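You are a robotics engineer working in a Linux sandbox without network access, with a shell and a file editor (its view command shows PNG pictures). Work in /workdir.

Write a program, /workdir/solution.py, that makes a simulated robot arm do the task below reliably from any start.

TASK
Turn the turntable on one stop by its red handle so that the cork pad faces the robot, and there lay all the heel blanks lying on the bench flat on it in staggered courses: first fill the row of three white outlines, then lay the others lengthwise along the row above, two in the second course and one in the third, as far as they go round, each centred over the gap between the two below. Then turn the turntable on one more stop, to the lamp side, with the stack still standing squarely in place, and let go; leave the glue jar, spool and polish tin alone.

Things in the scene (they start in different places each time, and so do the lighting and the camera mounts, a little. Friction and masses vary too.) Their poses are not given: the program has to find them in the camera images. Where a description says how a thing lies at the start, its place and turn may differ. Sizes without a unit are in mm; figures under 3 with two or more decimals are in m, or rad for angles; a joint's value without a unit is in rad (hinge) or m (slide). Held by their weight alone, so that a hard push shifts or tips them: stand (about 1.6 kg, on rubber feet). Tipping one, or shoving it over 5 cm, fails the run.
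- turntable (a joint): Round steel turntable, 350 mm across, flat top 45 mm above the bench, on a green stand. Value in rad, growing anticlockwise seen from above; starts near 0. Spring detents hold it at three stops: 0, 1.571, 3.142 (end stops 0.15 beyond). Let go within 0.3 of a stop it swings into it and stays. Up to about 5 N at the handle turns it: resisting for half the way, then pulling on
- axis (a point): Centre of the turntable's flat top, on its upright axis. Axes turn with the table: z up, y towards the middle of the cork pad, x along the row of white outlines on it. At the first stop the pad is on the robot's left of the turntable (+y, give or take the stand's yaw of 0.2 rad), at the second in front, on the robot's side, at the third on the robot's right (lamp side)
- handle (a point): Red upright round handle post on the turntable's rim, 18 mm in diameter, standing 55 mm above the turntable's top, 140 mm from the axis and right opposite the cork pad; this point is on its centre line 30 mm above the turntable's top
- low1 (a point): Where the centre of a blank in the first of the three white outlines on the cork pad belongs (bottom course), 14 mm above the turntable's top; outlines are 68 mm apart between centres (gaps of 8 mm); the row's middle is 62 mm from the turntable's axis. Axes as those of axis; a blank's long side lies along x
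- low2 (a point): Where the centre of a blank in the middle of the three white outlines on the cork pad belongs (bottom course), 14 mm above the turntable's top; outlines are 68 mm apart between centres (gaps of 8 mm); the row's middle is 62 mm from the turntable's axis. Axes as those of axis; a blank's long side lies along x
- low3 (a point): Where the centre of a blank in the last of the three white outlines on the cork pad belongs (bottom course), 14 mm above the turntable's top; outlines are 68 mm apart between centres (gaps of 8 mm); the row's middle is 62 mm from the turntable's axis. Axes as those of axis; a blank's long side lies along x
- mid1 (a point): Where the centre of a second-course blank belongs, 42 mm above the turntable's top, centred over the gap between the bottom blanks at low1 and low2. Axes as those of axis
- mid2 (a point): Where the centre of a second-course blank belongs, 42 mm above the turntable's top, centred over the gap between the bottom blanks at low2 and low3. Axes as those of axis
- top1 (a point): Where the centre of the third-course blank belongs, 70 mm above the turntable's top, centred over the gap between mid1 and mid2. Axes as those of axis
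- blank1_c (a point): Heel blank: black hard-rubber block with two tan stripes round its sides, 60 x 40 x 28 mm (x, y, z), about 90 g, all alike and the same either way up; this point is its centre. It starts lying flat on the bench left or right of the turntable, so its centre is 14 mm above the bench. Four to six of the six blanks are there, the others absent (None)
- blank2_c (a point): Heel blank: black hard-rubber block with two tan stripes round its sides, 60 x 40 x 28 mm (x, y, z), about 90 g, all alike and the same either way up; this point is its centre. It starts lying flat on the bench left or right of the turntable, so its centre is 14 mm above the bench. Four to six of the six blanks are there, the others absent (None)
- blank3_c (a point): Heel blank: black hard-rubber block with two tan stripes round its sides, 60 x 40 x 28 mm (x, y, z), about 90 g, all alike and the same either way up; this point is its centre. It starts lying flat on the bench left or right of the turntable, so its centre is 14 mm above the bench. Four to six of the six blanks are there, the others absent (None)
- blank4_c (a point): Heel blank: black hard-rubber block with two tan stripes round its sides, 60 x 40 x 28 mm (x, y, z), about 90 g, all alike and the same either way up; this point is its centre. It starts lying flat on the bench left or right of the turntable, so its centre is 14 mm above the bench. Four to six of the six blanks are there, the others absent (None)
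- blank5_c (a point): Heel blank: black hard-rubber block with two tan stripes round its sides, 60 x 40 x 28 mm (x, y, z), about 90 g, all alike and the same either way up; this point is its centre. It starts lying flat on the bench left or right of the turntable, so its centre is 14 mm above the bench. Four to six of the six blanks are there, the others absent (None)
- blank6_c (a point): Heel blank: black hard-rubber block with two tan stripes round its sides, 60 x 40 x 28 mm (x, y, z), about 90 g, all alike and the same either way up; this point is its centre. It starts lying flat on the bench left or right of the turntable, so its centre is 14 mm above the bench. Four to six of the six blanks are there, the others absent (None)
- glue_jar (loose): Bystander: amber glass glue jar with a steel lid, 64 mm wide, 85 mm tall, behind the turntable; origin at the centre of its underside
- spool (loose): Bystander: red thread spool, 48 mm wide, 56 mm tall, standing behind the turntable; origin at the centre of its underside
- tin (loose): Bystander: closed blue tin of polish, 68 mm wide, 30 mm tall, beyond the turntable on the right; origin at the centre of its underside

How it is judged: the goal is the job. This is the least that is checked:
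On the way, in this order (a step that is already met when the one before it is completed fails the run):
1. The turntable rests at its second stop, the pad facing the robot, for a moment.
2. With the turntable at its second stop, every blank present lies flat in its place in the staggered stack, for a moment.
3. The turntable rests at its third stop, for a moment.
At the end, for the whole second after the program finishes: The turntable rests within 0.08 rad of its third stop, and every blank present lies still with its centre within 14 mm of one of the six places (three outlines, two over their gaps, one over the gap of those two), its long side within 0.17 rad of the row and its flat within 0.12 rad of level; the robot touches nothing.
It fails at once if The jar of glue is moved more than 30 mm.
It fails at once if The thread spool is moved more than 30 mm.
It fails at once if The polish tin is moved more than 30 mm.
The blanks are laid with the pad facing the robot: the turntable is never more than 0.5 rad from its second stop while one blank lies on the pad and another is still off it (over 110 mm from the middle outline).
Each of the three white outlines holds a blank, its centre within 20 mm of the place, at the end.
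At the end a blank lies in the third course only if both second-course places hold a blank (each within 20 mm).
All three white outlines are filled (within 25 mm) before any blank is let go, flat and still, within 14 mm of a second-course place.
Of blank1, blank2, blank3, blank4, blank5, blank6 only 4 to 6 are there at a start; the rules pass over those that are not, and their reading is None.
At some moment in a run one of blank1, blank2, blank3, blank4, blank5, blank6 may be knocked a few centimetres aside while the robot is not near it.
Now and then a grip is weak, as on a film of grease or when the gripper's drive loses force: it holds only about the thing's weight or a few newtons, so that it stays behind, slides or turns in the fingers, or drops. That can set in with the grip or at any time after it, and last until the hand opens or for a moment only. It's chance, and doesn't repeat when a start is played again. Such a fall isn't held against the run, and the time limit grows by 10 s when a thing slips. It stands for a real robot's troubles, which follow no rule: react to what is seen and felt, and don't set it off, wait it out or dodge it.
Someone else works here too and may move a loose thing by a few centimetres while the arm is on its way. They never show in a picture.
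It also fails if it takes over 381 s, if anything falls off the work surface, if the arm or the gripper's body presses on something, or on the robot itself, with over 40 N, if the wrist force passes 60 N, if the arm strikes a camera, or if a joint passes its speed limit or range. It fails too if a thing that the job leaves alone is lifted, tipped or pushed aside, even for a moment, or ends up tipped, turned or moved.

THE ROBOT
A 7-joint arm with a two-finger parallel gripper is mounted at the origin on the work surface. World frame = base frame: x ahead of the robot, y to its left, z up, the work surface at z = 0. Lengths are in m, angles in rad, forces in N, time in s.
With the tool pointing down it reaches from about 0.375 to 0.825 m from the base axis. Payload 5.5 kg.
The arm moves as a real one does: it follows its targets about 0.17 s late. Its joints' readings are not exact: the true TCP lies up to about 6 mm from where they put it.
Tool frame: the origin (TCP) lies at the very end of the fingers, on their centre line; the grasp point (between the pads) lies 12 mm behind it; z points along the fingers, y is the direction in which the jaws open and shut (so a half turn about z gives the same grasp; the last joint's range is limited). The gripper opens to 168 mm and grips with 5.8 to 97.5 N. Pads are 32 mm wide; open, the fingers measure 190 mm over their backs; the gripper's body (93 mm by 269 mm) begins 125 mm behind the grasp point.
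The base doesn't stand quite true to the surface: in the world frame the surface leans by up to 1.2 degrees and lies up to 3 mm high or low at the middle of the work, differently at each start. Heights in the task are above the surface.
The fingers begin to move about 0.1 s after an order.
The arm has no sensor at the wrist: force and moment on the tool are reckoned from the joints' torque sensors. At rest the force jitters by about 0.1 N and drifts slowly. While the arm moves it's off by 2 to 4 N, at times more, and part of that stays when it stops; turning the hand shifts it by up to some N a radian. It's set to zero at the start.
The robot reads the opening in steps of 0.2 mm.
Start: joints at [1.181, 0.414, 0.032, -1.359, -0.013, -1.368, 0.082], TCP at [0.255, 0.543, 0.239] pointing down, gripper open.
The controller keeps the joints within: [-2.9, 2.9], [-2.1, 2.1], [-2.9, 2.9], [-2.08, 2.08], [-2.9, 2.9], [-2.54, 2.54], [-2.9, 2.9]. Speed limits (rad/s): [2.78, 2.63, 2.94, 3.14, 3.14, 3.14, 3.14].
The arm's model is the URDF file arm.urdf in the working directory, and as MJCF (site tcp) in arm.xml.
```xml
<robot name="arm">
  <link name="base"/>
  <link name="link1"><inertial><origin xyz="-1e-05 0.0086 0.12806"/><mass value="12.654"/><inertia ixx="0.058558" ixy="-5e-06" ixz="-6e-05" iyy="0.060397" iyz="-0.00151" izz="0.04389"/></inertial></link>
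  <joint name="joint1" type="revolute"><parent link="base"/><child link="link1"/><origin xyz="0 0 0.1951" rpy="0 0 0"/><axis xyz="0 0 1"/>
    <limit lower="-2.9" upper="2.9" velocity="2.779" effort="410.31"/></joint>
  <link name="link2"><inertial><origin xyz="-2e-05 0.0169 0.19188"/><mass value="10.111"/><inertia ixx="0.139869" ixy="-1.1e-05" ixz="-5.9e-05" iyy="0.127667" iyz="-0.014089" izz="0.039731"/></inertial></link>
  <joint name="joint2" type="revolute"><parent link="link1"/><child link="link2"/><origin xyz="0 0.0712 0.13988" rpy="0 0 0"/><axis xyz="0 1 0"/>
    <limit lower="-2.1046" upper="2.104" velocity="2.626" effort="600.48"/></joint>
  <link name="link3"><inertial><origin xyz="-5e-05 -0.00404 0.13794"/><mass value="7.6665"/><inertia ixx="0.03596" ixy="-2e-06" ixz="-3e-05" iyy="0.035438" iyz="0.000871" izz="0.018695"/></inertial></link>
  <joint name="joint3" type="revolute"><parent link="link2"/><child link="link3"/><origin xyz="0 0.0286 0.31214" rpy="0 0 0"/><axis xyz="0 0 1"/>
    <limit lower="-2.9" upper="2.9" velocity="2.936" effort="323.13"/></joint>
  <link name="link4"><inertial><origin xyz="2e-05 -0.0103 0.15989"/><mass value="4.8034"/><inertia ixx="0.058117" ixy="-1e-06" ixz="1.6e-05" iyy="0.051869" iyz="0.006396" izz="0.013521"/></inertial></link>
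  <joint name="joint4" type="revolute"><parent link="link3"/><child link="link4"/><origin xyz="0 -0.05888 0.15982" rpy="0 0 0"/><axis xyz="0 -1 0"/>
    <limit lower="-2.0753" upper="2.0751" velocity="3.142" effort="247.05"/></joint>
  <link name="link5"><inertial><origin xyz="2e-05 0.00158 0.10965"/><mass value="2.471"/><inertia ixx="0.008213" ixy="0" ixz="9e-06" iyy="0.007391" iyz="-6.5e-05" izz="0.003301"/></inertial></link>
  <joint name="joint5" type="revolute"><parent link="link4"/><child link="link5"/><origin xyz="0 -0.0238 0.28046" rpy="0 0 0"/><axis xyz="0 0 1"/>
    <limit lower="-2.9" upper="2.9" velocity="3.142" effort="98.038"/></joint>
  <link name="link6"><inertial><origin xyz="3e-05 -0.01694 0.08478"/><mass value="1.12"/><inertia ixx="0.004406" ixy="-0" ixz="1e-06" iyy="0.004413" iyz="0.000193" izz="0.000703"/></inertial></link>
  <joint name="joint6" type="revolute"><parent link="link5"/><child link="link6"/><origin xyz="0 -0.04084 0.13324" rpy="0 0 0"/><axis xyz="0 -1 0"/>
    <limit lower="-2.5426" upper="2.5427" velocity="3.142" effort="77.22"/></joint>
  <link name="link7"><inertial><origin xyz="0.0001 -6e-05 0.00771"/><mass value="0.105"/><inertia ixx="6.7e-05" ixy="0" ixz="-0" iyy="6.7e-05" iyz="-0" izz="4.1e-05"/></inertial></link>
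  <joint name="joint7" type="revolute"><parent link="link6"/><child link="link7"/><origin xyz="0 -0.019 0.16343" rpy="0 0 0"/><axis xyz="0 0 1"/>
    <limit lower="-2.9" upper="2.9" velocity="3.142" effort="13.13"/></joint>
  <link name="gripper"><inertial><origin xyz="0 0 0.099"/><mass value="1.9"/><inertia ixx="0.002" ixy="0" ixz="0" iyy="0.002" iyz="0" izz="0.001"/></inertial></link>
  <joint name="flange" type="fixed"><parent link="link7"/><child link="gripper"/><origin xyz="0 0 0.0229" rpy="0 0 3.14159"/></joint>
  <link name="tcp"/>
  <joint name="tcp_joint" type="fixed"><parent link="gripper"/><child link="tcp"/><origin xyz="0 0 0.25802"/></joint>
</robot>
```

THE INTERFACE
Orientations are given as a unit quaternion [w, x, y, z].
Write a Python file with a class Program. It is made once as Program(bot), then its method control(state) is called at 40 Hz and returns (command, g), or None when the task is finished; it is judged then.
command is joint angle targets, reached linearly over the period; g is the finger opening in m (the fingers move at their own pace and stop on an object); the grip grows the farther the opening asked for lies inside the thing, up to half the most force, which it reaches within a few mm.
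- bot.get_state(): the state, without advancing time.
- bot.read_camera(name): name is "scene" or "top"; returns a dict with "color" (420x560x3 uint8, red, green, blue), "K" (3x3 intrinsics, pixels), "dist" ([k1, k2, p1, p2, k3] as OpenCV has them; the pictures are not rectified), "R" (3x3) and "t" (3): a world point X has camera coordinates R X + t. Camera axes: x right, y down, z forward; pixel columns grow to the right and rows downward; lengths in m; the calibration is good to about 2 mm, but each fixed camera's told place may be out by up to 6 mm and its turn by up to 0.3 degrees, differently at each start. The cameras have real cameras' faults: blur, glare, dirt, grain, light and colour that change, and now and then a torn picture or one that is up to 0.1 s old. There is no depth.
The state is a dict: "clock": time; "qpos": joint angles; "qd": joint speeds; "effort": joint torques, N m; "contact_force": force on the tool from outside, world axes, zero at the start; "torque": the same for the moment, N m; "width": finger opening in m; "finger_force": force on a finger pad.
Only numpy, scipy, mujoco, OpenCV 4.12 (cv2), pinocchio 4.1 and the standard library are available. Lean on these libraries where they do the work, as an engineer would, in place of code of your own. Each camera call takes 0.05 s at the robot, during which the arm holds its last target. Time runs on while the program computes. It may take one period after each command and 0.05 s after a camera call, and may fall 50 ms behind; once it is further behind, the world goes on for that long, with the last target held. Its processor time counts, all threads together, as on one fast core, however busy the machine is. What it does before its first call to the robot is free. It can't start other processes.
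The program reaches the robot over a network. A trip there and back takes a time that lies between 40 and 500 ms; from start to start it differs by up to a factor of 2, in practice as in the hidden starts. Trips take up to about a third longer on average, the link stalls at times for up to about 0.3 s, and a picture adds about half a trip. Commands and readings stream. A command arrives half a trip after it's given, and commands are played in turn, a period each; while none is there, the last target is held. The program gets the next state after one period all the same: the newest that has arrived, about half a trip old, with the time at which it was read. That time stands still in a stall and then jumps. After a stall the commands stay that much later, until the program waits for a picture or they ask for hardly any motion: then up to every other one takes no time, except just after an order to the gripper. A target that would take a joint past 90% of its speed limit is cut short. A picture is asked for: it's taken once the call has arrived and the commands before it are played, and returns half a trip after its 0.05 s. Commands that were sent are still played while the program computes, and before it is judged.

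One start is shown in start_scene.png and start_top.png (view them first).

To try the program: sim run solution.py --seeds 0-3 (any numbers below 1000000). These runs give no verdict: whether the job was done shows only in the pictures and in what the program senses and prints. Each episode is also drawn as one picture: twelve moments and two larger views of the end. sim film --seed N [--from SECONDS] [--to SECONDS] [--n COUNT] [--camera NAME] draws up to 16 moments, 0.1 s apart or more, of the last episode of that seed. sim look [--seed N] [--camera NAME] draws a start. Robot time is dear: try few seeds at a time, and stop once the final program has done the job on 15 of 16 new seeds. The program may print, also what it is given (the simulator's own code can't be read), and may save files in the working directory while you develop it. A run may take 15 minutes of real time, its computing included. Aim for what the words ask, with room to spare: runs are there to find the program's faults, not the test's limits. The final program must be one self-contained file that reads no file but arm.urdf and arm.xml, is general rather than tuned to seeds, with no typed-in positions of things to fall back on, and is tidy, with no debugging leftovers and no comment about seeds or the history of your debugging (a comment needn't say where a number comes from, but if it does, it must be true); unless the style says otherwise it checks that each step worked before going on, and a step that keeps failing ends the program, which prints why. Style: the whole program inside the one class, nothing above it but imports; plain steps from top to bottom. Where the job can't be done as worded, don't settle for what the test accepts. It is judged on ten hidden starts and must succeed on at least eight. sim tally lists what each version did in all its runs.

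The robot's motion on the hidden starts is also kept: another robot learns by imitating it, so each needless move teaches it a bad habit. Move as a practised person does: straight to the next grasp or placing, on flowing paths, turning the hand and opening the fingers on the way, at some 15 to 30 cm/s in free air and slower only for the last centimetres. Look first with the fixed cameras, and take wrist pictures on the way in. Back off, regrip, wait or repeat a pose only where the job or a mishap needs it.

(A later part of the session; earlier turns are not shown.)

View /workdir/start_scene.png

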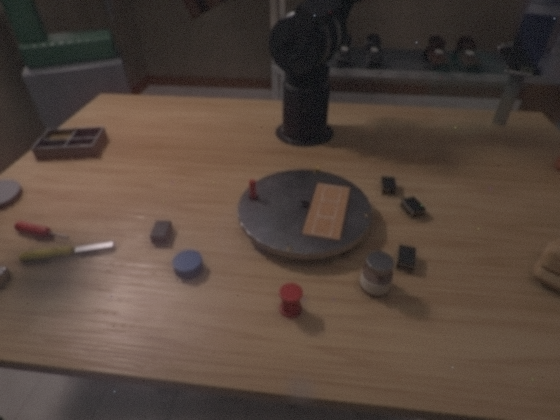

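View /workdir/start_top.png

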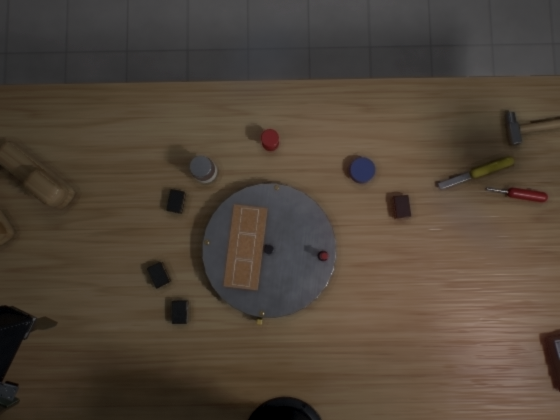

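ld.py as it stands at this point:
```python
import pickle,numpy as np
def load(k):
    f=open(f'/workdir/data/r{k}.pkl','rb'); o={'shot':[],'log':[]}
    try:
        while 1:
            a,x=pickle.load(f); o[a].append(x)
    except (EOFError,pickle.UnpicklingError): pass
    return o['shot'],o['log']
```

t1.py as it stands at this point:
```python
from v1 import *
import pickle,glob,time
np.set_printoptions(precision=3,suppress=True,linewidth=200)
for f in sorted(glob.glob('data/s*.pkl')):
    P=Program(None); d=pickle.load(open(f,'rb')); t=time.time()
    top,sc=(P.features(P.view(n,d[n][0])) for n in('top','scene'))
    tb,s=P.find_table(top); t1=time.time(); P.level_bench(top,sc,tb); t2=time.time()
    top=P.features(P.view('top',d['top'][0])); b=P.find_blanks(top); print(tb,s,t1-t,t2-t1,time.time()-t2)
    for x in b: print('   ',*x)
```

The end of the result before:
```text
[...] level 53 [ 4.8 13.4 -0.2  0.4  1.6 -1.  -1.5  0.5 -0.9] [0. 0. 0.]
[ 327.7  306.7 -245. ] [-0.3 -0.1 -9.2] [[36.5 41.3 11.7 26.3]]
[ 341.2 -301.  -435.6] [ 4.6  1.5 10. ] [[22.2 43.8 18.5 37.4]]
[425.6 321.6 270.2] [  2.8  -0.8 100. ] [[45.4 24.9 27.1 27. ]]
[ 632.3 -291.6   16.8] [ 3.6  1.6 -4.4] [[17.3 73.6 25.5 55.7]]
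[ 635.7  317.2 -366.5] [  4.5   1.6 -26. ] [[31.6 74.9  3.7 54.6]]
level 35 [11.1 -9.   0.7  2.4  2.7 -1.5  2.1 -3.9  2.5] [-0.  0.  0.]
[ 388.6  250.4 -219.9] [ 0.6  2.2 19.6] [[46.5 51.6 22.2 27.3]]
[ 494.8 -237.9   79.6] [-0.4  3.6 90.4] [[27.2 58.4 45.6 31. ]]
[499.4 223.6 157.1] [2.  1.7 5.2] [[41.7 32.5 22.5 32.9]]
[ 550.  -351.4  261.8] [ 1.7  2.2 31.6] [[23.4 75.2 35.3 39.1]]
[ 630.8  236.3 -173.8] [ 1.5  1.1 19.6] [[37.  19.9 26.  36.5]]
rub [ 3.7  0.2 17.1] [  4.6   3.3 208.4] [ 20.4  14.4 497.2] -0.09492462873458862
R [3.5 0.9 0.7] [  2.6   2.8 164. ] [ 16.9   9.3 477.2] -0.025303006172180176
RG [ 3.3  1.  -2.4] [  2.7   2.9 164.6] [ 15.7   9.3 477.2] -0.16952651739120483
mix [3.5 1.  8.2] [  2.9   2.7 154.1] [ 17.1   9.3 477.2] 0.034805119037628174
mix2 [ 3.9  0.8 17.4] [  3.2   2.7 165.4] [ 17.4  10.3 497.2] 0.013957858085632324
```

```bash
cd /workdir; cat > solution.py <<'E'
import itertools
from types import SimpleNamespace

import cv2
import mujoco
import numpy as np
from numpy.lib.stride_tricks import sliding_window_view
from scipy.ndimage import convolve1d
from scipy.optimize import least_squares


class Program:
    """Turns the pad to the robot, stacks the heel blanks on it and turns it on to the lamp side.

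    All places are in the bench frame: the world frame levelled to the bench, as the top camera sees it.
    A thing's pose is (x, y, yaw). The hand's pose is (x, y, z, yaw), pointing down, with the width of
    its pads along yaw and its jaws across it. The steps are generators that yield one command a period.
    """

    PERIOD = 0.025
    BLANK = np.array([0.060, 0.040, 0.028])
    TABLE_RADIUS, TABLE_TOP = 0.175, 0.045
    HANDLE_ARM, HANDLE_TOP = 0.140, 0.100
    ROW = 0.062
    PAD, OUTLINES = (0.214, 0.090), (0.200, 0.044)
    PLACES = [(-0.068, 0), (0.068, 0), (0.0, 0), (-0.034, 1), (0.034, 1), (0.0, 2)]  # along the row, course
    FINGER_WIDTH, FINGER_THICKNESS, FINGER_BOW = 0.032, 0.011, 0.007
    TIP_HEIGHT = 0.010  # of the fingertips above the underside of a held blank
    SQUEEZE = 0.0003  # about 11 N: a blank slides in the fingers before it can be pressed down hard
    RELEASE_PLAY = 0.006
    FAST, RISE, SINK, SLOW = 0.28, 0.20, 0.13, 0.04

    def __init__(self, bot):
        cv2.setNumThreads(1)
        self.bot = bot
        self.model = mujoco.MjModel.from_xml_path("arm.xml")
        self.data = mujoco.MjData(self.model)
        self.bench_turn, self.bench_origin, self.scene_fix = np.eye(3), np.zeros(3), np.zeros(6)
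        # Where the arm must be sent, less where the camera sees a place: a shift and its gradient.
        self.hand_eye = np.zeros(6)
        self.hand_eye_doubt = np.diag(np.tile([0.006, 0.006, 0.006], 2) ** 2)
        self.blanks, self.bystanders, self.count = [], [], 0
        self.steps = self.job()

    def control(self, state):
        self.state = state
        try:
            return next(self.steps, None)
        except RuntimeError as why:
            print("Stopped:", why)
            return None

    def note(self, *words):
        print(f"{self.state['clock']:.1f} s:", *words)

    # ------------------------------------------------------------------ the job

    def job(self):
        self.first_look()
        for _ in range(3):
            yield from self.turn_table(1)
            yield from self.build_stack()
            while not (yield from self.turn_table(2)):
                yield from self.build_stack()
            yield from self.move([(self.pose + [0, 0, 0.07, 0], self.RISE)])
            self.survey()
            if abs(self.table[2] - self.stops[2]) > 0.06:
                raise RuntimeError("the turntable does not rest at its third stop")
            if self.stack_done():
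                self.note(f"done, {self.count} blanks stacked and turned to the lamp side")
                return
            self.note("the stack is out of place after the turn, turning back")
        raise RuntimeError("the stack does not stay in place")

    def first_look(self):
        """Finds the bench's lean, the turntable, the bystanders and the blanks."""
        self.q, self.opening = np.array(self.state["qpos"]), self.state["width"]
        for _ in range(4):
            shots = {name: self.bot.read_camera(name) for name in ("top", "scene")}
            top, scene = (self.view(*item) for item in shots.items())
            if self.level_bench(top, scene, self.find_table(top)):
                break
        else:
            raise RuntimeError("the two cameras do not agree on the bench")
        top, scene = (self.view(*item) for item in shots.items())
        self.pose = self.tool_pose(self.q)
        self.table = self.find_table(top)
        self.stops = self.table[2] + np.arange(3) * np.pi / 2
        self.find_bystanders(top)
        self.track_blanks(top)
        self.remember(scene)
        self.survey()
        self.stops = self.table[2] + np.arange(3) * np.pi / 2
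        self.note(f"{self.count} blanks found", self.table, self.bench_turn[2], [b.pose.round(3) for b in self.blanks], self.bystanders)
        if not 4 <= self.count <= 6:
            raise RuntimeError(f"{self.count} blanks seen, where there should be four to six")

    def turn_table(self, stop):
        """Leads the handle round to a stop. Declines to go on to the last one with a faulty stack.

        The jaws close round the post without squeezing it, so it can slide along the pads and the stand
        takes no side load. The turntable's angle then shows where the hand truly is.
        """
        for _ in range(3):
            self.opening = 0.060
            yield from self.travel(self.at_handle(self.table[2]), own=self.handle())
            yield from self.set_fingers(0.019, 0.35)
            self.survey(handle_held=True)
            if stop == 2 and not self.stack_done():
                yield from self.set_fingers(0.045, 0.15)
                return False
            angles = np.linspace(self.table[2], self.stops[stop], 25)[1:]
            yield from self.move([(self.at_handle(angle), 0.15) for angle in angles])
            yield from self.hold(0.2)
            self.table[2] = self.stops[stop]
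            self.survey(handle_held=True)
            yield from self.set_fingers(0.045, 0.15)
            if abs(self.table[2] - self.stops[stop]) < 0.2:
                self.table[2] = self.stops[stop]
                return True
            self.note("the turntable did not come along")
            yield from self.step_aside(self.ring(0.15, self.TABLE_TOP, self.table[:2]))
            self.table[2] = self.stops[0] + self.wrap(self.find_table(self.look("top"))[2] - self.stops[1], 2 * np.pi) + np.pi / 2
        raise RuntimeError("the turntable does not follow its handle")

    def build_stack(self):
        """Moves one blank at a time until all lie in their places."""
        while not self.stack_done():
            if self.state["clock"] > 340:
                raise RuntimeError("out of time")
            if len(self.blanks) < self.count:
                yield from self.look_round()
                continue
            plan = self.plan_move()
            self.note('plan', plan.blank.pose, plan.place, plan.turn, plan.shift, plan.play, plan.room)
            if (yield from self.approach(plan)) and (yield from self.pick(plan)):
                yield from self.lay(plan)

    def approach(self, plan):
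        """Comes in over a blank and checks from there that neither it nor a neighbour has been moved."""
        blank = plan.blank
        self.opening = plan.span + 2 * plan.play
        yield from self.travel(self.at_blank(blank.pose, blank.base + 0.065, plan), slow=False)
        near = [b for b in self.loose() if self.distance(b.pose, blank.pose) < 0.13]
        shifts = self.sightings(near, blank)
        if any(shift is None or shift.any() for shift in shifts):
            shifts = self.sightings(near, blank)
        undisturbed = True
        for other, shift in zip(near, shifts):
            if shift is None:
                self.mishap(other, "is not where it was")
                self.forget(other)
            elif shift.any():
                self.mishap(other, f"has been moved by {1000 * np.linalg.norm(shift):.0f} mm")
                other.pose = other.pose + shift
            undisturbed &= shift is not None and not shift.any()
        return undisturbed

    def pick(self, plan):
        """Grips the blank, and looks at the stack while the fingers close."""
        blank = plan.blank
        grasp = self.at_blank(blank.pose, blank.base, plan)
        yield from self.move([(grasp + [0, 0, 0.008, 0], self.SINK), (grasp, self.SLOW)])
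        yield from self.set_fingers(plan.span - self.SQUEEZE, 0.05)
        self.survey(gripped=blank)
        for _ in range(40):
            yield from self.hold(self.PERIOD)
            gripped = self.state["finger_force"] > 0.1 and abs(self.state["width"] - plan.span) < 0.001
            if gripped:
                break
        if not gripped:
            self.mishap(blank, "was missed")
            self.forget(blank)
        elif self.place_open(plan):
            return True
        yield from self.set_fingers(plan.span + 2 * plan.play, 0.2)
        return False

    def lay(self, plan):
        """Carries the gripped blank to its place, sets it down and lets go."""
        blank, grasp = plan.blank, self.pose
        self.blanks.remove(blank)
        pose, base = self.destination(plan)
        pose[2] = self.easy_yaw(pose, pose[2] + plan.turn, blank.pose[2] + plan.turn, grasp[3]) - plan.turn
        goal = self.at_blank(pose, base - 0.001, plan, grasp[3] + pose[2] - blank.pose[2])
        if not (yield from self.travel(goal, load=blank)):
            self.mishap(blank, "slipped from the fingers")
            self.last_seen = self.tool_pose(self.state["qpos"])[:2]
            self.last_seen = (self.last_seen + self.lost_at) / 2
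            return
        yield from self.hold(0.1)
        yield from self.set_fingers(plan.span + 2 * self.RELEASE_PLAY, self.PERIOD)
        laid = self.new_blank(pose, base)
        if base == self.TABLE_TOP:
            laid.moved_by = (blank.pose, grasp, goal)
        self.blanks.append(laid)
        self.survey(gripped=laid)
        if plan.place is None:
            self.forget(laid)

    def look_round(self):
        """Takes the arm out of the top camera's way and looks for the blanks it has lost track of."""
        for radius in (0.06, 0.15, 0.25):
            yield from self.step_aside(self.ring(radius, 0.03, self.last_seen))
            self.survey()
            if len(self.blanks) < self.count and radius > 0.1:
                self.survey(partly_hidden=True)
            if len(self.blanks) >= self.count:
                return
        raise RuntimeError("a blank cannot be found lying flat")

    def mishap(self, blank, what):
        self.note("a blank", what)
        blank.mishaps += 1
        self.mishaps = getattr(self, 'mishaps', 0) + 1
        if self.mishaps > 12:
            raise RuntimeError("too many mishaps")

    # ------------------------------------------------------------------ what to move where

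    def new_blank(self, pose, base):
        return self.Blank(pose, base)

    class Blank:
        def __init__(self, pose, base):
            self.pose, self.base, self.patch, self.moved_by, self.mishaps = pose, base, None, None, 0

    def forget(self, blank):
        if blank in self.blanks:
            self.blanks.remove(blank)
        self.last_seen = blank.pose[:2]

    def place_pose(self, place):
        along, course = self.PLACES[place]
        centre = self.carry(self.table, [[along, self.ROW, 0]])[0]
        return np.r_[centre[:2], self.table[2]], self.TABLE_TOP + course * self.BLANK[2]

    def stacked(self):
        """The blanks that lie squarely in their places, on finished courses, by place."""
        filled = {}
        for place in self.lowest_first(filled):
            pose, base = self.place_pose(place)
            for blank in self.blanks:
                if (abs(blank.base - base) < 0.005 and self.distance(blank.pose, pose) < 0.008
                        and abs(self.wrap(blank.pose[2] - pose[2])) < 0.11):
                    filled[place] = blank
        return filled

    def lowest_first(self, filled):
        """The places in order, as far as the courses below them are full."""
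        for place, (_, course) in enumerate(self.PLACES):
            if all(other in filled for other, (_, below) in enumerate(self.PLACES) if below < course):
                yield place

    def loose(self):
        stacked = self.stacked().values()
        return [blank for blank in self.blanks if blank not in stacked]

    def stack_done(self):
        return len(self.stacked()) >= self.count

    def plan_move(self):
        """Chooses a blank, a grip and a place.

        A grip by the ends fits only at a place with no neighbour, so those places go first to the blanks
        that leave no room for a grip by the sides. A blank that fits nowhere is put down in the open.
        """
        filled = self.stacked()
        places = [place for place in self.lowest_first(filled) if place not in filled]
        plans = []
        for blank in self.loose():
            if self.covered(blank):
                continue
            by_sides, by_ends = self.best_grip(blank, 0.0), self.best_grip(blank, np.pi / 2)
            for grip, place in itertools.product((by_sides, by_ends), places + [None]):
                plan = SimpleNamespace(**vars(grip), blank=blank, place=place)
                if plan.room < 0.002 or not self.place_open(plan):
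                    continue
                plan.cost = self.distance(self.pose, blank.pose) + 60 * max(0, 0.009 - plan.room) + 10 * abs(plan.shift)
                plan.cost -= 3 * (blank.base > 0)
                if place is None:
                    plan.cost += 2 if grip is by_ends or blank.base > 0 else 5
                else:
                    plan.cost += self.distance(blank.pose, self.place_pose(place)[0]) + 0.5 * (place == 2)
                    if grip is by_ends:
                        plan.cost += -1 if by_sides.room < 0.007 <= by_ends.room else 0.1
                plans.append(plan)
        if not plans:
            raise RuntimeError("no blank leaves room for the fingers")
        return min(plans, key=lambda plan: plan.cost)

    def best_grip(self, blank, turn):
        """The opening, and the shift along the pads, that leave the fingers most room at a blank."""
        span, grips = self.BLANK[0 if turn else 1], []
        solids = self.solids(blank)
        for shift, play in itertools.product((0, -0.008, 0.008, -0.016, 0.016), (0.013, 0.010, 0.007, 0.005)):
            grip = SimpleNamespace(turn=turn, span=span, shift=shift, play=play)
            grip.room = min(play, self.finger_room(blank.pose, blank.base, grip, play, solids))
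            if grip.room >= 0.010:
                return grip
            grips.append(grip)
        return max(grips, key=lambda grip: grip.room - 0.2 * abs(grip.shift))

    def finger_room(self, pose, base, grip, play, solids):
        along = grip.shift + np.linspace(-0.5, 0.5, 5) * self.FINGER_WIDTH
        across = grip.span / 2 + np.array([0.5, 1]) * (play + self.FINGER_THICKNESS)
        fingers = self.carry(pose + [0, 0, grip.turn], self.grid(along, np.r_[across, -across], 0).reshape(-1, 3))
        above_tips = solids[:, 6] - base - self.TIP_HEIGHT
        gaps = self.gaps(fingers, solids) - np.interp(above_tips, [0.025, 0.05], [0, self.FINGER_BOW])
        return gaps[:, above_tips > -0.004].min(initial=1.0)

    def place_open(self, plan):
        """Whether the plan's place is due, and clear for both the blank and the fingers."""
        if plan.place is None:
            return True
        filled = self.stacked()
        if plan.place in filled or plan.place not in self.lowest_first(filled):
            return False
        pose, base = self.place_pose(plan.place)
        solids = self.solids(plan.blank)
        return (self.blank_room(pose, base, solids) > 0.001 and
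                min(self.finger_room(pose + [0, 0, half], base, plan, self.RELEASE_PLAY, solids) for half in (0, np.pi)) > 0.001)

    def blank_room(self, pose, base, solids):
        return self.gaps(self.carry(pose, self.sides(self.BLANK, 0, reach=1)), solids[solids[:, 6] > base + 0.015]).min(initial=1.0)

    def destination(self, plan):
        if plan.place is not None:
            return self.place_pose(plan.place)
        spots = self.grid(np.arange(0.3, 0.65, 0.02), np.arange(-0.4, 0.41, 0.02), 0).reshape(-1, 3)
        spots = spots[abs(np.hypot(spots[:, 0], spots[:, 1]) - 0.55) < 0.13]
        room = np.minimum(self.gaps(spots, self.solids()).min(1), 0.07)
        spot = spots[np.argmax(room - 0.05 * np.linalg.norm(spots[:, :2] - plan.blank.pose[:2], axis=1))]
        return np.r_[spot[:2], plan.blank.pose[2]], 0.0

    def overlap(self, pose, other):
        """The share of a blank at pose that lies over or under another."""
        face = self.grid(np.linspace(-0.026, 0.026, 7), np.linspace(-0.016, 0.016, 5), 0).reshape(-1, 3)
        return (self.gaps(self.carry(pose, face), np.array([self.blank_solid(other)])) < 0).mean()

    def covered(self, blank):
        return any(other.base > blank.base and self.overlap(blank.pose, other) > 0 for other in self.blanks)

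    def base_under(self, pose):
        """The height of whatever a blank seen at pose must be lying on."""
        tops = [other.base + self.BLANK[2] for other in self.blanks if self.overlap(pose, other) > 0.25]
        return max(tops + [self.TABLE_TOP if self.distance(pose, self.table) < self.TABLE_RADIUS else 0.0])

    # Solids are upright prisms on rounded rectangles: x, y, yaw, half length, half width, radius, top.

    def blank_solid(self, blank):
        return (*blank.pose, *self.BLANK[:2] / 2, 0, blank.base + self.BLANK[2])

    @staticmethod
    def round_solid(centre, radius, top):
        return (centre[0], centre[1], 0, 0, 0, radius, top)

    def handle(self):
        return self.round_solid(self.carry(self.table, [[0, -self.HANDLE_ARM, 0]])[0], 0.014, self.HANDLE_TOP)

    def hub(self):
        return self.round_solid(self.table, 0.012, self.TABLE_TOP + 0.010)

    def disc(self):
        return self.round_solid(self.table, self.TABLE_RADIUS, self.TABLE_TOP)

    def solids(self, but=None):
        pointer = self.carry(np.r_[self.table[:2], self.stops[0]], [[-0.186, 0, 0]])[0]
        return np.array([self.disc(), self.hub(), self.handle(), self.round_solid(pointer, 0.010, 0.052)] + self.bystanders
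                        + [self.blank_solid(blank) for blank in self.blanks if blank is not but])

    @staticmethod
    def gaps(points, solids):
        """Signed distance, seen from above, of each point from each solid."""
        dx, dy = points[:, :1] - solids[:, 0], points[:, 1:2] - solids[:, 1]
        cos, sin = np.cos(solids[:, 2]), np.sin(solids[:, 2])
        u, v = abs(cos * dx + sin * dy) - solids[:, 3], abs(cos * dy - sin * dx) - solids[:, 4]
        return np.hypot(u.clip(0), v.clip(0)) + np.minimum(np.maximum(u, v), 0) - solids[:, 5]

    # ------------------------------------------------------------------ hand and eye

    def hand_eye_row(self, place, heading):
        """What the hand-eye error at a place contributes along a heading, per term of that error."""
        return np.kron([np.cos(heading), np.sin(heading)], np.r_[1, place[:2] - self.table[:2]])

    def learn(self, row, measured):
        """One Kalman update of the hand-eye error; a measurement far off the mark is passed over."""
        surprise, spread = measured - row @ self.hand_eye, row @ self.hand_eye_doubt @ row + 0.001 ** 2
        self.note('learn', surprise * 1000, np.sqrt(spread) * 1000)
        if surprise ** 2 < 16 * spread:
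            gain = self.hand_eye_doubt @ row / spread
            self.hand_eye = self.hand_eye + gain * surprise
            self.hand_eye_doubt = self.hand_eye_doubt - np.outer(gain, row @ self.hand_eye_doubt)

    @staticmethod
    def lead(hand, seen, heading):
        return (hand[:2] - seen[:2]) @ [np.cos(heading), np.sin(heading)]

    def learn_from_handle(self):
        seen, jaws = np.array(self.handle()), self.table[2]
        self.learn(self.hand_eye_row(seen, jaws), self.lead(self.pose, seen, jaws))

    def learn_from_blank(self, blank):
        """The jaws centre a blank between them, but along the pads it keeps the offset it was taken with."""
        origin, grasp, release = blank.moved_by
        jaws = release[3] + np.pi / 2
        self.learn(self.hand_eye_row(blank.pose, jaws), self.lead(release, blank.pose, jaws))
        self.learn(self.hand_eye_row(blank.pose, release[3]) - self.hand_eye_row(origin, grasp[3]),
                   self.lead(release, blank.pose, release[3]) - self.lead(grasp, origin, grasp[3]))

    def hand_at(self, place, z, yaw):
        error = self.hand_eye.reshape(2, 3) @ np.r_[1, place[:2] - self.table[:2]]
        return np.r_[place[:2] + error, z, yaw]

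    def at_handle(self, angle):
        post = self.carry(np.r_[self.table[:2], angle], [[0, -self.HANDLE_ARM, 0]])[0]
        return self.hand_at(post, self.TABLE_TOP + 0.022, angle - np.pi / 2)

    def at_blank(self, pose, base, grip, yaw=None):
        heading = pose[2] + grip.turn
        place = pose[:2] + grip.shift * np.array([np.cos(heading), np.sin(heading)])
        return self.hand_at(place, base + self.TIP_HEIGHT, self.easy_yaw(pose, heading) if yaw is None else yaw)

    def easy_yaw(self, place, heading, was=0.0, hand=0.0):
        """Of the headings half a turn apart, the one the wrist reaches with the least turning."""
        headings = self.wrap(heading) + np.pi * np.arange(-2, 3)
        yaws = headings - was + hand
        beyond = abs(yaws - np.arctan2(place[1], place[0])) > 2.1
        return headings[np.argmin(abs(yaws - self.pose[3]) + 100 * beyond)]

    # ------------------------------------------------------------------ motion

    def hold(self, seconds):
        for _ in range(round(seconds / self.PERIOD)):
            yield self.q, self.opening

    def set_fingers(self, opening, seconds):
        self.opening = opening
        yield from self.hold(seconds)

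    def travel(self, goal, slow=True, load=None, own=None):
        """Goes to goal by the lowest straight way over everything between. False if the load is lost."""
        start, legs = self.pose, []
        solids = self.solids()
        if load is not None and load.base == 0:
            # A blank under the turntable's rim is drawn out before it is lifted.
            short = 0.005 - self.blank_room(load.pose, 0, np.array([self.disc()]))
            if short > 0:
                outward = (load.pose - self.table)[:2] / self.distance(load.pose, self.table)
                start = start + np.r_[short * outward, 0.002, 0]
                legs.append((start, self.SLOW))
        shares = np.linspace(0, 1, 21)
        line = start + np.outer(shares, goal - start)
        tops = np.where(self.gaps(line, solids) < 0.06, solids[:, 6], 0).max(1)
        line[:, 2] = np.maximum(line[:, 2], tops + (0.025 if load is None else 0.025 + self.TIP_HEIGHT))
        for i, j in itertools.combinations(range(len(line)), 2):
            line[i:j + 1, 2] = np.maximum(line[i:j + 1, 2], np.linspace(line[i, 2], line[j, 2], j - i + 1))
        legs += [(line[0], self.RISE)] + [(point, self.FAST) for point in line[1:]]
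        if slow:
            legs += [(goal + [0, 0, 0.008, 0], self.SINK), (goal, self.SLOW)]
        else:
            legs += [(goal, self.RISE)]
        return (yield from self.move(legs, loaded=load is not None))

    def step_aside(self, region):
        """Goes to the nearest pose from which the arm hides none of region from either camera."""
        options = [np.array([reach * np.cos(bearing), reach * np.sin(bearing), 0.15, bearing])
                   for reach in (0.46, 0.54, 0.62) for bearing in np.arange(-1.2, 1.21, 0.15)]
        for pose in sorted(options, key=lambda pose: self.distance(pose, self.pose)):
            pose[3] = self.pose[3].clip(pose[3] - 2, pose[3] + 2)
            q = self.q.copy()
            for step in np.linspace(self.pose, pose, 8)[1:]:
                q = self.inverse(step, q, self.swivel(step), 2)
            hulls = self.arm_hulls(q)
            if all(np.isfinite(self.sample(view, self.veil(view, hulls), region[None])).all() for view in self.views.values()):
                break
        yield from self.travel(pose, slow=False)
        yield from self.hold(0.1)

    def move(self, legs, loaded=False):
        """Follows (pose, speed) legs with the corners rounded. Brakes and gives False if the load is lost."""
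        corners = np.array([self.pose] + [pose for pose, _ in legs])
        change = np.diff(corners, axis=0)
        seconds = np.maximum(np.linalg.norm(change[:, :3], axis=1) / [speed for _, speed in legs], abs(change[:, 3]) / 1.7)
        times = np.r_[0, np.cumsum(seconds + 1e-6)]
        way = np.r_[0, np.cumsum(np.linalg.norm(change[:, :2], axis=1) + 1e-6)]
        swivels = np.minimum(np.interp(way, way[[0, -1]], [self.q[2], self.swivel(corners[-1])]),
                             np.r_[self.q[2], self.swivel(corners[1:], 0.35 * corners[1:, 2] + 0.005)])
        ticks = np.arange(-7, times[-1] / self.PERIOD + 9) * self.PERIOD
        path = np.column_stack([np.interp(ticks, times, column) for column in np.c_[corners, swivels].T])
        window = np.hanning(19)[1:-1]
        path = convolve1d(path, window / window.sum(), axis=0, mode="nearest")
        progress, pace, empty = 0.0, 1.0, 0
        while progress < len(path) - 1 and pace > 0:
            progress += pace
            point = np.array([np.interp(progress, np.arange(len(path)), column) for column in path.T])
            self.pose, self.q = point[:4], self.inverse(point[:4], self.q, point[4])
            if (abs(self.q) > self.model.jnt_range[:, 1] - 0.005).any():
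                raise RuntimeError("the arm cannot reach there")
            yield self.q, self.opening
            if empty >= 3:
                pace -= 0.125
            elif loaded:
                empty = empty + 1 if self.state["finger_force"] < 0.05 else 0
                self.lost_at = self.tool_pose(self.state["qpos"])[:2]
        return empty < 3

    @staticmethod
    def swivel(pose, allowance=0.0):
        """Joint 3's angle: swinging the elbow out lets the hand come closer to the base."""
        return np.clip(6.5 * (np.hypot(pose[..., 0], pose[..., 1]) + allowance - 0.495), -1.2, 0)

    def forward(self, q):
        self.data.qpos[:] = q
        mujoco.mj_kinematics(self.model, self.data)
        return self.data.site_xpos[0].copy(), self.data.site_xmat[0].reshape(3, 3).copy()

    def tool_pose(self, q):
        position, turn = self.forward(q)
        along = turn[:, 0] @ self.bench_turn
        return np.r_[(position - self.bench_origin) @ self.bench_turn, np.arctan2(along[1], along[0])]

    def inverse(self, pose, q, swivel, rounds=3):
        goal = self.bench_turn @ pose[:3] + self.bench_origin
        cos, sin = np.cos(pose[3]), np.sin(pose[3])
        goal_turn = self.bench_turn @ np.array([[cos, sin, 0], [sin, -cos, 0], [0, 0, -1]])
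        q, jacobian, free = q.copy(), np.zeros((6, 7)), [0, 1, 3, 4, 5, 6]
        q[2] = swivel
        for _ in range(rounds):
            position, turn = self.forward(q)
            mujoco.mj_comPos(self.model, self.data)
            mujoco.mj_jacSite(self.model, self.data, jacobian[:3], jacobian[3:], 0)
            q[free] += np.linalg.solve(jacobian[:, free], np.r_[goal - position, cv2.Rodrigues(goal_turn @ turn.T)[0].ravel()])
        return q

    # ------------------------------------------------------------------ keeping track of things

    def survey(self, gripped=None, handle_held=False, partly_hidden=False):
        """Brings the turntable and the blanks up to date. A change counts once a second picture bears it out."""
        for _ in range(4):
            top = self.look("top")
            if self.track_table(top) and self.track_blanks(top, gripped, partly_hidden):
                if handle_held:
                    self.learn_from_handle()
                break
        if not handle_held and any(blank.patch is None and blank is not gripped for blank in self.loose()):
            self.remember(self.look("scene"))

    def track_table(self, top):
        """Refits the turntable, and turns what lies on it along. True if its axis is where it was."""
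        old = self.table
        veil = top.veil + self.veil(top, [self.hull(self.blank_solid(blank), 0.006, blank.base) for blank in self.blanks])
        score = self.table_score(top, veil)
        pose, _ = self.search(score, old, (0, 0, 0.16), (1, 1, 17), 1)
        pose, _ = self.search(score, pose, (0.004, 0.004, 0.02))
        steady = self.distance(pose, old) < 0.003
        self.table = pose
        if steady:
            middle = old + [0.2, 0.2, 1] * (pose - old)
            self.table, _ = self.search(score, middle, (0, 0, 0.02), (1, 1, 9))
        self.note('table', (pose - old) * 1000, self.table)
        self.turn_along()
        return steady

    def turn_along(self):
        turn = self.table[2] - getattr(self, 'table_was', self.table[2])
        self.table_was = self.table[2]
        for blank in self.blanks:
            if blank.base > 0:
                centre = self.carry(np.r_[self.table[:2], turn], [np.r_[(blank.pose - self.table)[:2], 0]])[0]
                blank.pose = np.r_[centre[:2], blank.pose[2] + turn]

    def track_blanks(self, top, gripped=None, partly_hidden=False):
        """Refits the known blanks, drops those that have gone and looks for others. True if nothing changed."""
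        steady = True
        for blank in sorted(self.blanks, key=lambda blank: -blank.base):
            if blank is gripped:
                continue
            pose = self.refit(top, blank)
            if not self.outline_holds(top, blank, blank.pose if pose is None else pose):
                self.note('gone', blank.pose, blank.base)
                self.forget(blank)
                steady = False
            elif pose is not None:
                if self.distance(pose, blank.pose) > 0.003 and blank.moved_by is None:
                    blank.patch, steady = None, False
                    self.note('shifted', blank.pose, pose)
                blank.pose = pose
                if blank.moved_by is not None:
                    self.note('laid', [np.round((pose - self.place_pose(k)[0])[:2] * 1000, 1) for k in range(3) if self.distance(pose, self.place_pose(k)[0]) < .03], self.wrap(pose[2] - self.table[2]))
                    self.learn_from_blank(blank)
                    blank.moved_by = None
        while len(self.blanks) < (self.count or 6):
            found = self.find_blank(top, partly_hidden)
            if found is None:
                break
            self.note('found', found.pose, found.base)
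            self.blanks.append(found)
            steady = False
        if steady:
            self.count = max(self.count, len(self.blanks))
        return steady

    def blank_veil(self, view, blanks, margin):
        return self.veil(view, [self.hull(self.blank_solid(blank), margin, blank.base) for blank in blanks])

    def backdrop_veil(self, view, base):
        """Hides the parts of the turntable that could hide a blank at that height, or pass for one."""
        solids = [self.disc()] if base == 0 else [self.hub(), self.handle()]
        return view.veil + self.veil(view, [self.hull(solid, 0.002, self.TABLE_TOP) for solid in solids])

    def refit(self, top, blank):
        """The blank's pose from its edges, or None if too little of them shows."""
        others = [other for other in self.blanks if other.base != blank.base]
        image = top.rubber + self.backdrop_veil(top, blank.base) + self.blank_veil(top, others, 0.004)
        seen = np.isfinite(self.blank_edges(top, image, blank.pose[None], blank.base)[0]).sum(1) >= 5
        if seen.sum() < 3:
            return None
        return self.search(self.blank_score(top, image, blank.base), blank.pose, (0.006, 0.006, 0.1))[0]

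    def outline_holds(self, top, blank, pose):
        """Whether every stretch of a blank's outline that shows has rubber inside it and none outside."""
        height = blank.base + self.BLANK[2]
        veil = self.backdrop_veil(top, blank.base)
        around = veil + self.blank_veil(top, [other for other in self.blanks if other is not blank], 0.004)
        inside = self.sample(top, top.rubber + veil, self.carry(pose[None], self.sides(self.BLANK, height, -0.007)))
        outside = self.sample(top, top.rubber + around, self.carry(pose[None], self.sides(self.BLANK, height, 0.008)))
        stretches = (inside - outside).reshape(8, -1).mean(1)
        return not (stretches < 0.08).any()

    def remember(self, scene):
        """Keeps how each loose blank looks to the scene camera, which still sees it under the hand."""
        for blank in self.loose():
            if blank.patch is None:
                patch = self.scene_patch(scene, blank, 0)
                if np.isfinite(patch).mean() > 0.4:
                    blank.patch = patch

    def scene_patch(self, scene, blank, border):
        step = 0.003
        x, y = (blank.pose[i] + step * np.arange(-half - border, half + border + 1) for i, half in enumerate((19, 13)))
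        veil = scene.veil + self.blank_veil(scene, [other for other in self.blanks if other is not blank], 0.003)
        patch = self.sample(scene, scene.warm + veil, self.grid(x, y, blank.base + self.BLANK[2] / 2))
        return self.blur(patch, 1) - self.blur(patch, 7)

    def sightings(self, blanks, target):
        """Each blank's shift since it was last seen: zero if it has not moved, None if that is unclear."""
        scene, border, shifts = self.look("scene"), 16, []
        for blank in blanks:
            patch = self.scene_patch(scene, blank, border)
            if blank.patch is None or np.isfinite(patch[border:-border, border:-border] + blank.patch).mean() < 0.35:
                shifts.append(None if blank is target else np.zeros(3))
                continue
            match = self.correlate(patch, blank.patch)
            i, j = np.array(np.unravel_index(match[1:-1, 1:-1].argmax(), (2 * border - 1,) * 2)) + 1
            shift = 0.003 * np.array([i - border + self.peak(match[i - 1:i + 2, j]), j - border + self.peak(match[i, j - 1:j + 2]), 0])
            self.note('sight', blank is target, shift * 1000, float(match[i, j]), float(match[border, border]))
            if np.linalg.norm(shift) < 0.005 and match[i, j] > 0.55:
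                shifts.append(np.zeros(3))
            else:
                shifts.append(shift if match[i, j] > 0.85 and blank is target else None)
        return shifts

    # ------------------------------------------------------------------ finding things in the pictures

    def level_bench(self, top, scene, table):
        """Fits the bench's plane, and the scene camera's error, to how the two cameras see the wood grain."""
        step, rows, columns, reach = 0.002, 50, 40, 18
        grid = self.grid(np.arange(0.15, 0.93, step), np.arange(-0.56, 0.56, 2 * step), 0.0)
        grain = []
        for view in (top, scene):
            flat = self.sample(view, view.bright, grid)
            fine, coarse = (cv2.GaussianBlur(flat, (0, 0), 2, sigmaY=sigma) for sigma in (1.2, 5))
            grain.append(np.clip(fine - coarse, -0.025, 0.025))
        spots, shifts = [], []
        for i in range(reach, len(grid) - rows - reach, rows // 2):
            for j in range(0, grid.shape[1] - columns + 1, columns):
                match = cv2.matchTemplate(grain[1][i - reach:i + rows + reach, j:j + columns],
                                          grain[0][i:i + rows, j:j + columns], cv2.TM_CCOEFF_NORMED).ravel()
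                best = match[1:-1].argmax() + 1
                if match[best] > max(0.5, match[best - 1], match[best + 1]):
                    spots.append(grid[i + rows // 2, j + columns // 2])
                    shifts.append(step * (best - reach + self.peak(match[best - 1:best + 2])))
        if len(spots) < 12:
            return False
        seen, _ = self.search(self.table_score(scene, scene.veil), table + [np.median(shifts), 0, 0], (0.016, 0.02, 0), (7, 9, 1))
        axis = [[0, 0, self.TABLE_TOP]]
        from_top = np.vstack([spots, self.carry(table, axis)])
        from_scene = np.vstack([spots + np.outer(shifts, [1, 0, 0]), self.carry(seen, axis)])
        top_rays, scene_rays = from_top - top.eye, from_scene @ scene.R.T + scene.t

        def plane(terms):
            turn, middle = cv2.Rodrigues(np.r_[terms[:2], 0])[0], np.r_[table[:2], 0]
            return turn, middle + [0, 0, terms[2]] - turn @ middle

        def land(eye, rays, turn, origin):
            eye, rays = (eye - origin) @ turn, rays @ turn
            return eye + rays * ((from_top[:, 2] - eye[2]) / rays[:, 2])[:, None]

        def misfit(terms):
            fix = cv2.Rodrigues(terms[3:6])[0]
            turn, shift = fix @ scene.R, fix @ scene.t + terms[6:]
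            gap = land(-shift @ turn, scene_rays @ turn, *plane(terms)) - land(top.eye, top_rays, *plane(terms))
            gap = np.r_[gap[:, 0], gap[-1, 1]] / 0.001
            return np.r_[gap / (1 + gap ** 2) ** 0.25, terms / np.repeat([0.012, 0.002, 0.003, 0.004], [2, 1, 3, 3])]

        fit = least_squares(misfit, np.zeros(9), x_scale=0.003, ftol=1e-4)
        if (abs(fit.fun[:len(spots)]) < 1.2).mean() < 0.6:
            return False
        self.bench_turn, self.bench_origin = plane(fit.x)
        self.scene_fix = fit.x[3:]
        return True

    def find_table(self, top):
        step = 0.005
        grid = self.grid(np.arange(0.15, 0.95, step), np.arange(-0.4, 0.4, step), self.TABLE_TOP)
        beyond = np.hypot(*np.mgrid[-40:41, -40:41]) * step - self.TABLE_RADIUS
        rim = cv2.filter2D(self.sample(top, top.grey, grid), -1, -np.sign(beyond) * (abs(beyond) < 0.02))
        score = self.table_score(top, top.veil)
        pose, _ = self.search(score, np.r_[grid.reshape(-1, 3)[rim.argmax(), :2], 0], (0.003, 0.003, np.pi), (3, 3, 127), 1)
        return self.search(score, pose, (0.006, 0.006, 0.05), rounds=5)[0]

    def table_score(self, view, veil):
        """Rates poses by the steel inside the rim and round the pad, and by the white outlines."""
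        z, row = self.TABLE_TOP, (0, self.ROW)
        grey, bright = view.grey + veil, view.bright + veil
        rim = [self.ring(self.TABLE_RADIUS + grow, z) for grow in (-0.003, 0.003)]
        pad = [self.sides(self.PAD, z, grow, row, 12) for grow in (0.003, -0.003)]
        line, *beside = (self.sides(self.OUTLINES, z, grow, row, 12) for grow in (0, -0.004, 0.004))
        cues = [(grey, *rim), (grey, *pad), (bright, np.vstack([line, line]), np.vstack(beside))]
        return lambda poses: sum(np.nansum(self.contrast(view, image, poses, on, off), 1) for image, on, off in cues)

    def find_bystanders(self, top):
        """The tin is the bluest round thing off the turntable, the spool the reddest, the jar's lid the greyest."""
        for image, radius, height in ((top.grey, 0.034, 0.030), (top.red, 0.024, 0.056), (top.grey + 0.6 * top.bright, 0.032, 0.085)):
            known = [self.hull(solid, 0.008) for solid in [self.disc()] + self.bystanders]
            grid = self.grid(np.arange(self.table[0], 0.91, 0.004), np.arange(-0.42, 0.42, 0.004), height)
            flat = self.sample(top, image + top.veil + self.veil(top, known), grid)
            flat = np.nan_to_num(flat - np.nanmedian(flat))
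            beyond = np.hypot(*np.mgrid[-12:13, -12:13]) * 0.004 - radius
            inner, outer = beyond < 0, (beyond > 0) & (beyond < 0.01)
            response = cv2.filter2D(flat, -1, inner / inner.sum() - 0.5 * outer / outer.sum())
            self.bystanders.append(self.round_solid(grid.reshape(-1, 3)[response.argmax()], radius + 0.002, height))

    def find_blank(self, top, partly_hidden):
        """The most convincing blank that is not yet known, or None."""
        known = self.blank_veil(top, self.blanks, 0.002) + self.veil(top, [self.hull(solid, 0.003) for solid in self.bystanders])
        images = {on_table: top.rubber + known + self.backdrop_veil(top, on_table) for on_table in (False, True)}
        grid = self.grid(np.arange(0.2, 0.88, 0.005), np.arange(-0.55, 0.55, 0.005), 0.04)
        flat = self.sample(top, images[True], grid)
        blobs = np.nan_to_num(self.blur(flat, 2) - self.blur(flat, 7))
        peaks = (blobs == cv2.dilate(blobs, np.ones((7, 7)))) & (blobs > 0.1)
        best, best_score, reach = None, 0, 0.024 if partly_hidden else 0.012
        for centre in grid[peaks][np.argsort(-blobs[peaks])[:10]]:
            pose = np.r_[centre[:2], 0]
            base = self.base_under(pose)
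            score = self.blank_score(top, images[base > 0], base)
            pose, _ = self.search(score, pose, (reach, reach, np.pi / 2), (round(reach / 0.002) + 1,) * 2 + (13,), 1)
            base = self.base_under(pose)
            pose, rating = self.search(self.blank_score(top, images[base > 0], base), pose, (0.004, 0.004, 0.15))
            edges = self.blank_edges(top, images[base > 0], pose[None], base)[0]
            seen = np.isfinite(edges).sum(1) >= (2 if partly_hidden else 5)
            if seen.sum() >= (2 if partly_hidden else 3) and np.nanmean(edges[seen], 1).min() > 0.16:
                if not partly_hidden:
                    return self.new_blank(pose, base)
                if rating > best_score:
                    best, best_score = self.new_blank(pose, base), rating
        return best

    def blank_edges(self, view, image, poses, base):
        inside, outside = (self.sides(self.BLANK, base + self.BLANK[2], grow) for grow in (-0.003, 0.003))
        return self.contrast(view, image, poses, inside, outside).reshape(len(poses), 4, -1)

    def blank_score(self, view, image, base):
        def score(poses):
            edges = np.nan_to_num(self.blank_edges(view, image, poses, base), nan=0.05)
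            return np.sqrt(edges.mean(2).clip(0) + 0.02).sum(1)
        return score

    # ------------------------------------------------------------------ picture tools

    def look(self, name):
        return self.view(name, self.bot.read_camera(name))

    def view(self, name, shot):
        """A picture's camera in the bench frame, its log-colour maps, and the veil the arm draws over it."""
        turn, shift = np.array(shot["R"]), np.array(shot["t"])
        if name == "scene":
            fix = cv2.Rodrigues(self.scene_fix[:3])[0]
            turn, shift = fix @ turn, fix @ shift + self.scene_fix[3:]
        view = SimpleNamespace(K=np.array(shot["K"]), dist=np.array(shot["dist"]), shape=shot["color"].shape[:2],
                               R=turn @ self.bench_turn, t=turn @ self.bench_origin + shift)
        view.eye = -view.t @ view.R
        colour = cv2.GaussianBlur(shot["color"].astype(np.float32), (0, 0), 0.6 if name == "top" else 0.9)
        red, green, blue = cv2.split(np.log(colour + 0.15 * colour[::8, ::8].mean()))
        view.bright, view.warm, view.grey, view.red = (red + green + blue) / 3, (red + green) / 2, blue - red, red - green
        view.rubber = 1.5 * view.grey - red  # dark and, unlike a shadow, not wood-coloured
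        view.veil = self.veil(view, self.arm_hulls(self.q))
        self.views = {**getattr(self, 'views', {}), name: view}
        return view

    def arm_hulls(self, q):
        """Clouds of points whose convex hulls take in the links, the gripper's body and the fingers."""
        tip, turn = self.forward(q)
        ball = np.array([p for p in itertools.product((-1, 0, 1), repeat=3) if any(p)], float)
        ball /= np.linalg.norm(ball, axis=1, keepdims=True)
        link, axis = self.data.xpos, self.data.xaxis
        capsules = [(link[1] * [1, 1, 0], link[1], 0.125), (link[2], link[3], 0.12), (link[3], link[4], 0.11),
                    (link[4] - 0.10 * axis[3], link[4] + 0.04 * axis[3], 0.10), (link[4], link[5], 0.085),
                    (link[6] - 0.085 * axis[5], link[6] + 0.025 * axis[5], 0.075), (link[5], link[6] - 0.06 * axis[5], 0.07),
                    (link[6], link[7] + 0.03 * axis[6], 0.06)]
        clouds = [np.vstack([a + radius * ball, b + radius * ball]) for a, b, radius in capsules]
        jaw = self.opening / 2
        boxes = [((-0.055, 0.055), (-0.143, 0.143), (-0.26, -0.12)), ((-0.09, 0.09), (-0.03, 0.03), (-0.25, -0.15))]
        boxes += [((-0.021, 0.021), (side * (jaw - 0.004), side * (jaw + 0.022)), (-0.13, 0.005)) for side in (-1, 1)]
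        clouds += [tip + np.array(list(itertools.product(*box))) @ turn.T for box in boxes]
        return [(cloud - self.bench_origin) @ self.bench_turn for cloud in clouds]

    def hull(self, solid, margin, base=0.0):
        x, y, yaw, length, width, radius, top = solid
        corners = np.array(list(itertools.product((-length, length), (-width, width), (base, top))))
        return self.carry((x, y, yaw), (corners[:, None] + self.ring(radius + margin, 0, count=32)).reshape(-1, 3))

    def veil(self, view, clouds):
        """A picture of zeros with NaN over each cloud's hull; added to a map, it hides those parts."""
        veil = np.zeros(view.shape, np.float32)
        for cloud in clouds:
            cv2.fillConvexPoly(veil, np.int32(8 * cv2.convexHull(self.project(view, cloud))), np.nan, shift=3)
        return veil

    @staticmethod
    def project(view, points):
        local = points.astype(np.float32) @ view.R.T.astype(np.float32) + view.t.astype(np.float32)
        x, y = local[..., 0] / local[..., 2], local[..., 1] / local[..., 2]
        square = x * x + y * y
        bend = 1 + float(view.dist[0]) * square + float(view.dist[1]) * square * square
        return np.float32(np.stack([x * bend * view.K[0, 0] + view.K[0, 2], y * bend * view.K[1, 1] + view.K[1, 2]], -1))

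    def sample(self, view, image, points):
        return cv2.remap(image, self.project(view, points), None, cv2.INTER_LINEAR, borderMode=cv2.BORDER_REPLICATE)

    def contrast(self, view, image, poses, on, off):
        return self.sample(view, image, self.carry(poses, on)) - self.sample(view, image, self.carry(poses, off))

    @staticmethod
    def blur(image, sigma):
        """A Gaussian blur that leaves out, and keeps, the veiled pixels."""
        seen = np.isfinite(image)
        total, weight = (cv2.GaussianBlur(np.float32(part), (0, 0), sigma) for part in (np.nan_to_num(image), seen))
        return np.where(seen, total / np.maximum(weight, 1e-6), np.nan)

    @staticmethod
    def correlate(image, patch):
        """Normalised correlation of a patch at each shift in an image, over the pixels that both show."""
        def slide(a, b):
            return cv2.matchTemplate(np.float32(np.nan_to_num(a)), np.float32(np.nan_to_num(b)), cv2.TM_CCORR)
        image_energy, patch_energy = slide(image ** 2, np.isfinite(patch)), slide(np.isfinite(image), patch ** 2)
        match = slide(image, patch) / np.sqrt(np.maximum(image_energy * patch_energy, 1e-9))
        return np.where(patch_energy > 0.3 * np.nansum(patch ** 2), match, 0)

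    @staticmethod
    def peak(three):
        """Where the parabola through three samples peaks, from the middle one."""
        return np.clip(0.5 * (three[2] - three[0]) / max(2 * three[1] - three[0] - three[2], 1e-9), -1, 1)

    @staticmethod
    def search(score, pose, span, counts=(5, 5, 5), rounds=4):
        """The best pose on ever finer grids about a first guess, and its score."""
        span, counts = np.array(span, float), np.array(counts)
        for _ in range(rounds):
            poses = pose + span * np.stack(np.meshgrid(*(np.linspace(-1, 1, n) for n in counts)), -1).reshape(-1, 3)
            scores = score(poses)
            pose, span, counts = poses[scores.argmax()], 1.6 * span / np.maximum(counts - 1, 1), np.minimum(counts, 5)
        return pose, scores.max()

    # ------------------------------------------------------------------ plane geometry

    @staticmethod
    def wrap(angle, period=np.pi):
        return (angle + period / 2) % period - period / 2

    @staticmethod
    def distance(a, b):
        return np.hypot(a[0] - b[0], a[1] - b[1])

    @staticmethod
    def carry(poses, points):
        """Points given in a thing's own axes, for the thing at each of poses."""
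        poses, points = np.asarray(poses, float), np.asarray(points, float)
        x, y, yaw = (poses[..., i, None] for i in range(3))
        cos, sin = np.cos(yaw), np.sin(yaw)
        return np.stack([x + cos * points[:, 0] - sin * points[:, 1], y + sin * points[:, 0] + cos * points[:, 1], points[:, 2] + 0 * x], -1)

    @staticmethod
    def grid(x, y, z):
        x, y = np.meshgrid(x, y, indexing="ij")
        return np.stack([x, y, np.full_like(x, z)], -1)

    @staticmethod
    def ring(radius, z, centre=(0, 0), count=48):
        angles = np.arange(count) * 2 * np.pi / count
        return np.c_[centre[0] + radius * np.cos(angles), centre[1] + radius * np.sin(angles), np.full(count, z)]

    @staticmethod
    def sides(size, z, grow=0.0, centre=(0, 0), count=8, reach=0.8):
        """Points along a rectangle's two long and then two short sides, each side set out by grow."""
        a, b = size[0] / 2, size[1] / 2
        run, one = np.linspace(-reach, reach, count), np.ones(count)
        flat = np.vstack([np.c_[run * a, one * (b + grow)], np.c_[run * a, -one * (b + grow)],
                          np.c_[one * (a + grow), run * b], np.c_[-one * (a + grow), run * b]])
        return np.c_[flat + centre, np.full(len(flat), z)]
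E
cat > ov.py <<'E'
from ld import *; from solution import *; import sys
sh,lg=load(sys.argv[1]); ims=[]; P=Program(None)
for i in map(int,sys.argv[2].split(',')):
    s=sh[i]; P.bench_turn,P.bench_origin,P.scene_fix=sh[-1]['cal']; P.q=s['q']; P.opening=s['opening']; v=P.view(s['name'],s['shot'])
    im=s['shot']['color'][...,::-1].astype('f'); im=(im*120/im[:,:].mean()).clip(0,255).astype('uint8').copy()
    cv2.drawContours(im,cv2.findContours(np.isnan(v.veil).astype('uint8'),cv2.RETR_LIST,cv2.CHAIN_APPROX_NONE)[0],-1,(0,255,0))
    cv2.putText(im,str(i),(5,20),0,.7,(0,255,255),2); ims.append(im)
while len(ims)%3: ims.append(ims[0]*0)
cv2.imwrite('a.png',np.vstack([np.hstack(ims[i:i+3]) for i in range(0,len(ims),3)]))
E
python ov.py 0.5815 2,3,4,5,6,8,13,15,16
cat > t3.py <<'E'
from solution import *
import pickle,glob,time
np.set_printoptions(precision=4,suppress=True,linewidth=200)
class B:
    def __init__(s,d): s.d=d; s.n={'top':0,'scene':0}
    def read_camera(s,n): s.n[n]+=1; return s.d[n][(s.n[n]-1)%4]
for f in sorted(glob.glob('data/s*.pkl')):
    P=Program(B(pickle.load(open(f,'rb')))); P.state=dict(clock=0,qpos=[1.181, 0.414, 0.032, -1.359, -0.013, -1.368, 0.082],width=.168)
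    P.note=lambda *a: a[0]!='found' and print(*a[:3])
    t=time.time(); P.first_look(); t1=time.time(); P.survey(); t2=time.time(); P.sightings(P.blanks[:2],P.blanks[0]); t3=time.time()
    P.table[2]+=np.pi/2; p=P.plan_move(); print(np.array(P.bystanders)[:,:2].ravel(),p.blank.pose,p.turn,p.room,p.shift,p.place,np.array([t1-t,t2-t1,t3-t2,time.time()-t3]))
E
python t3.py
```

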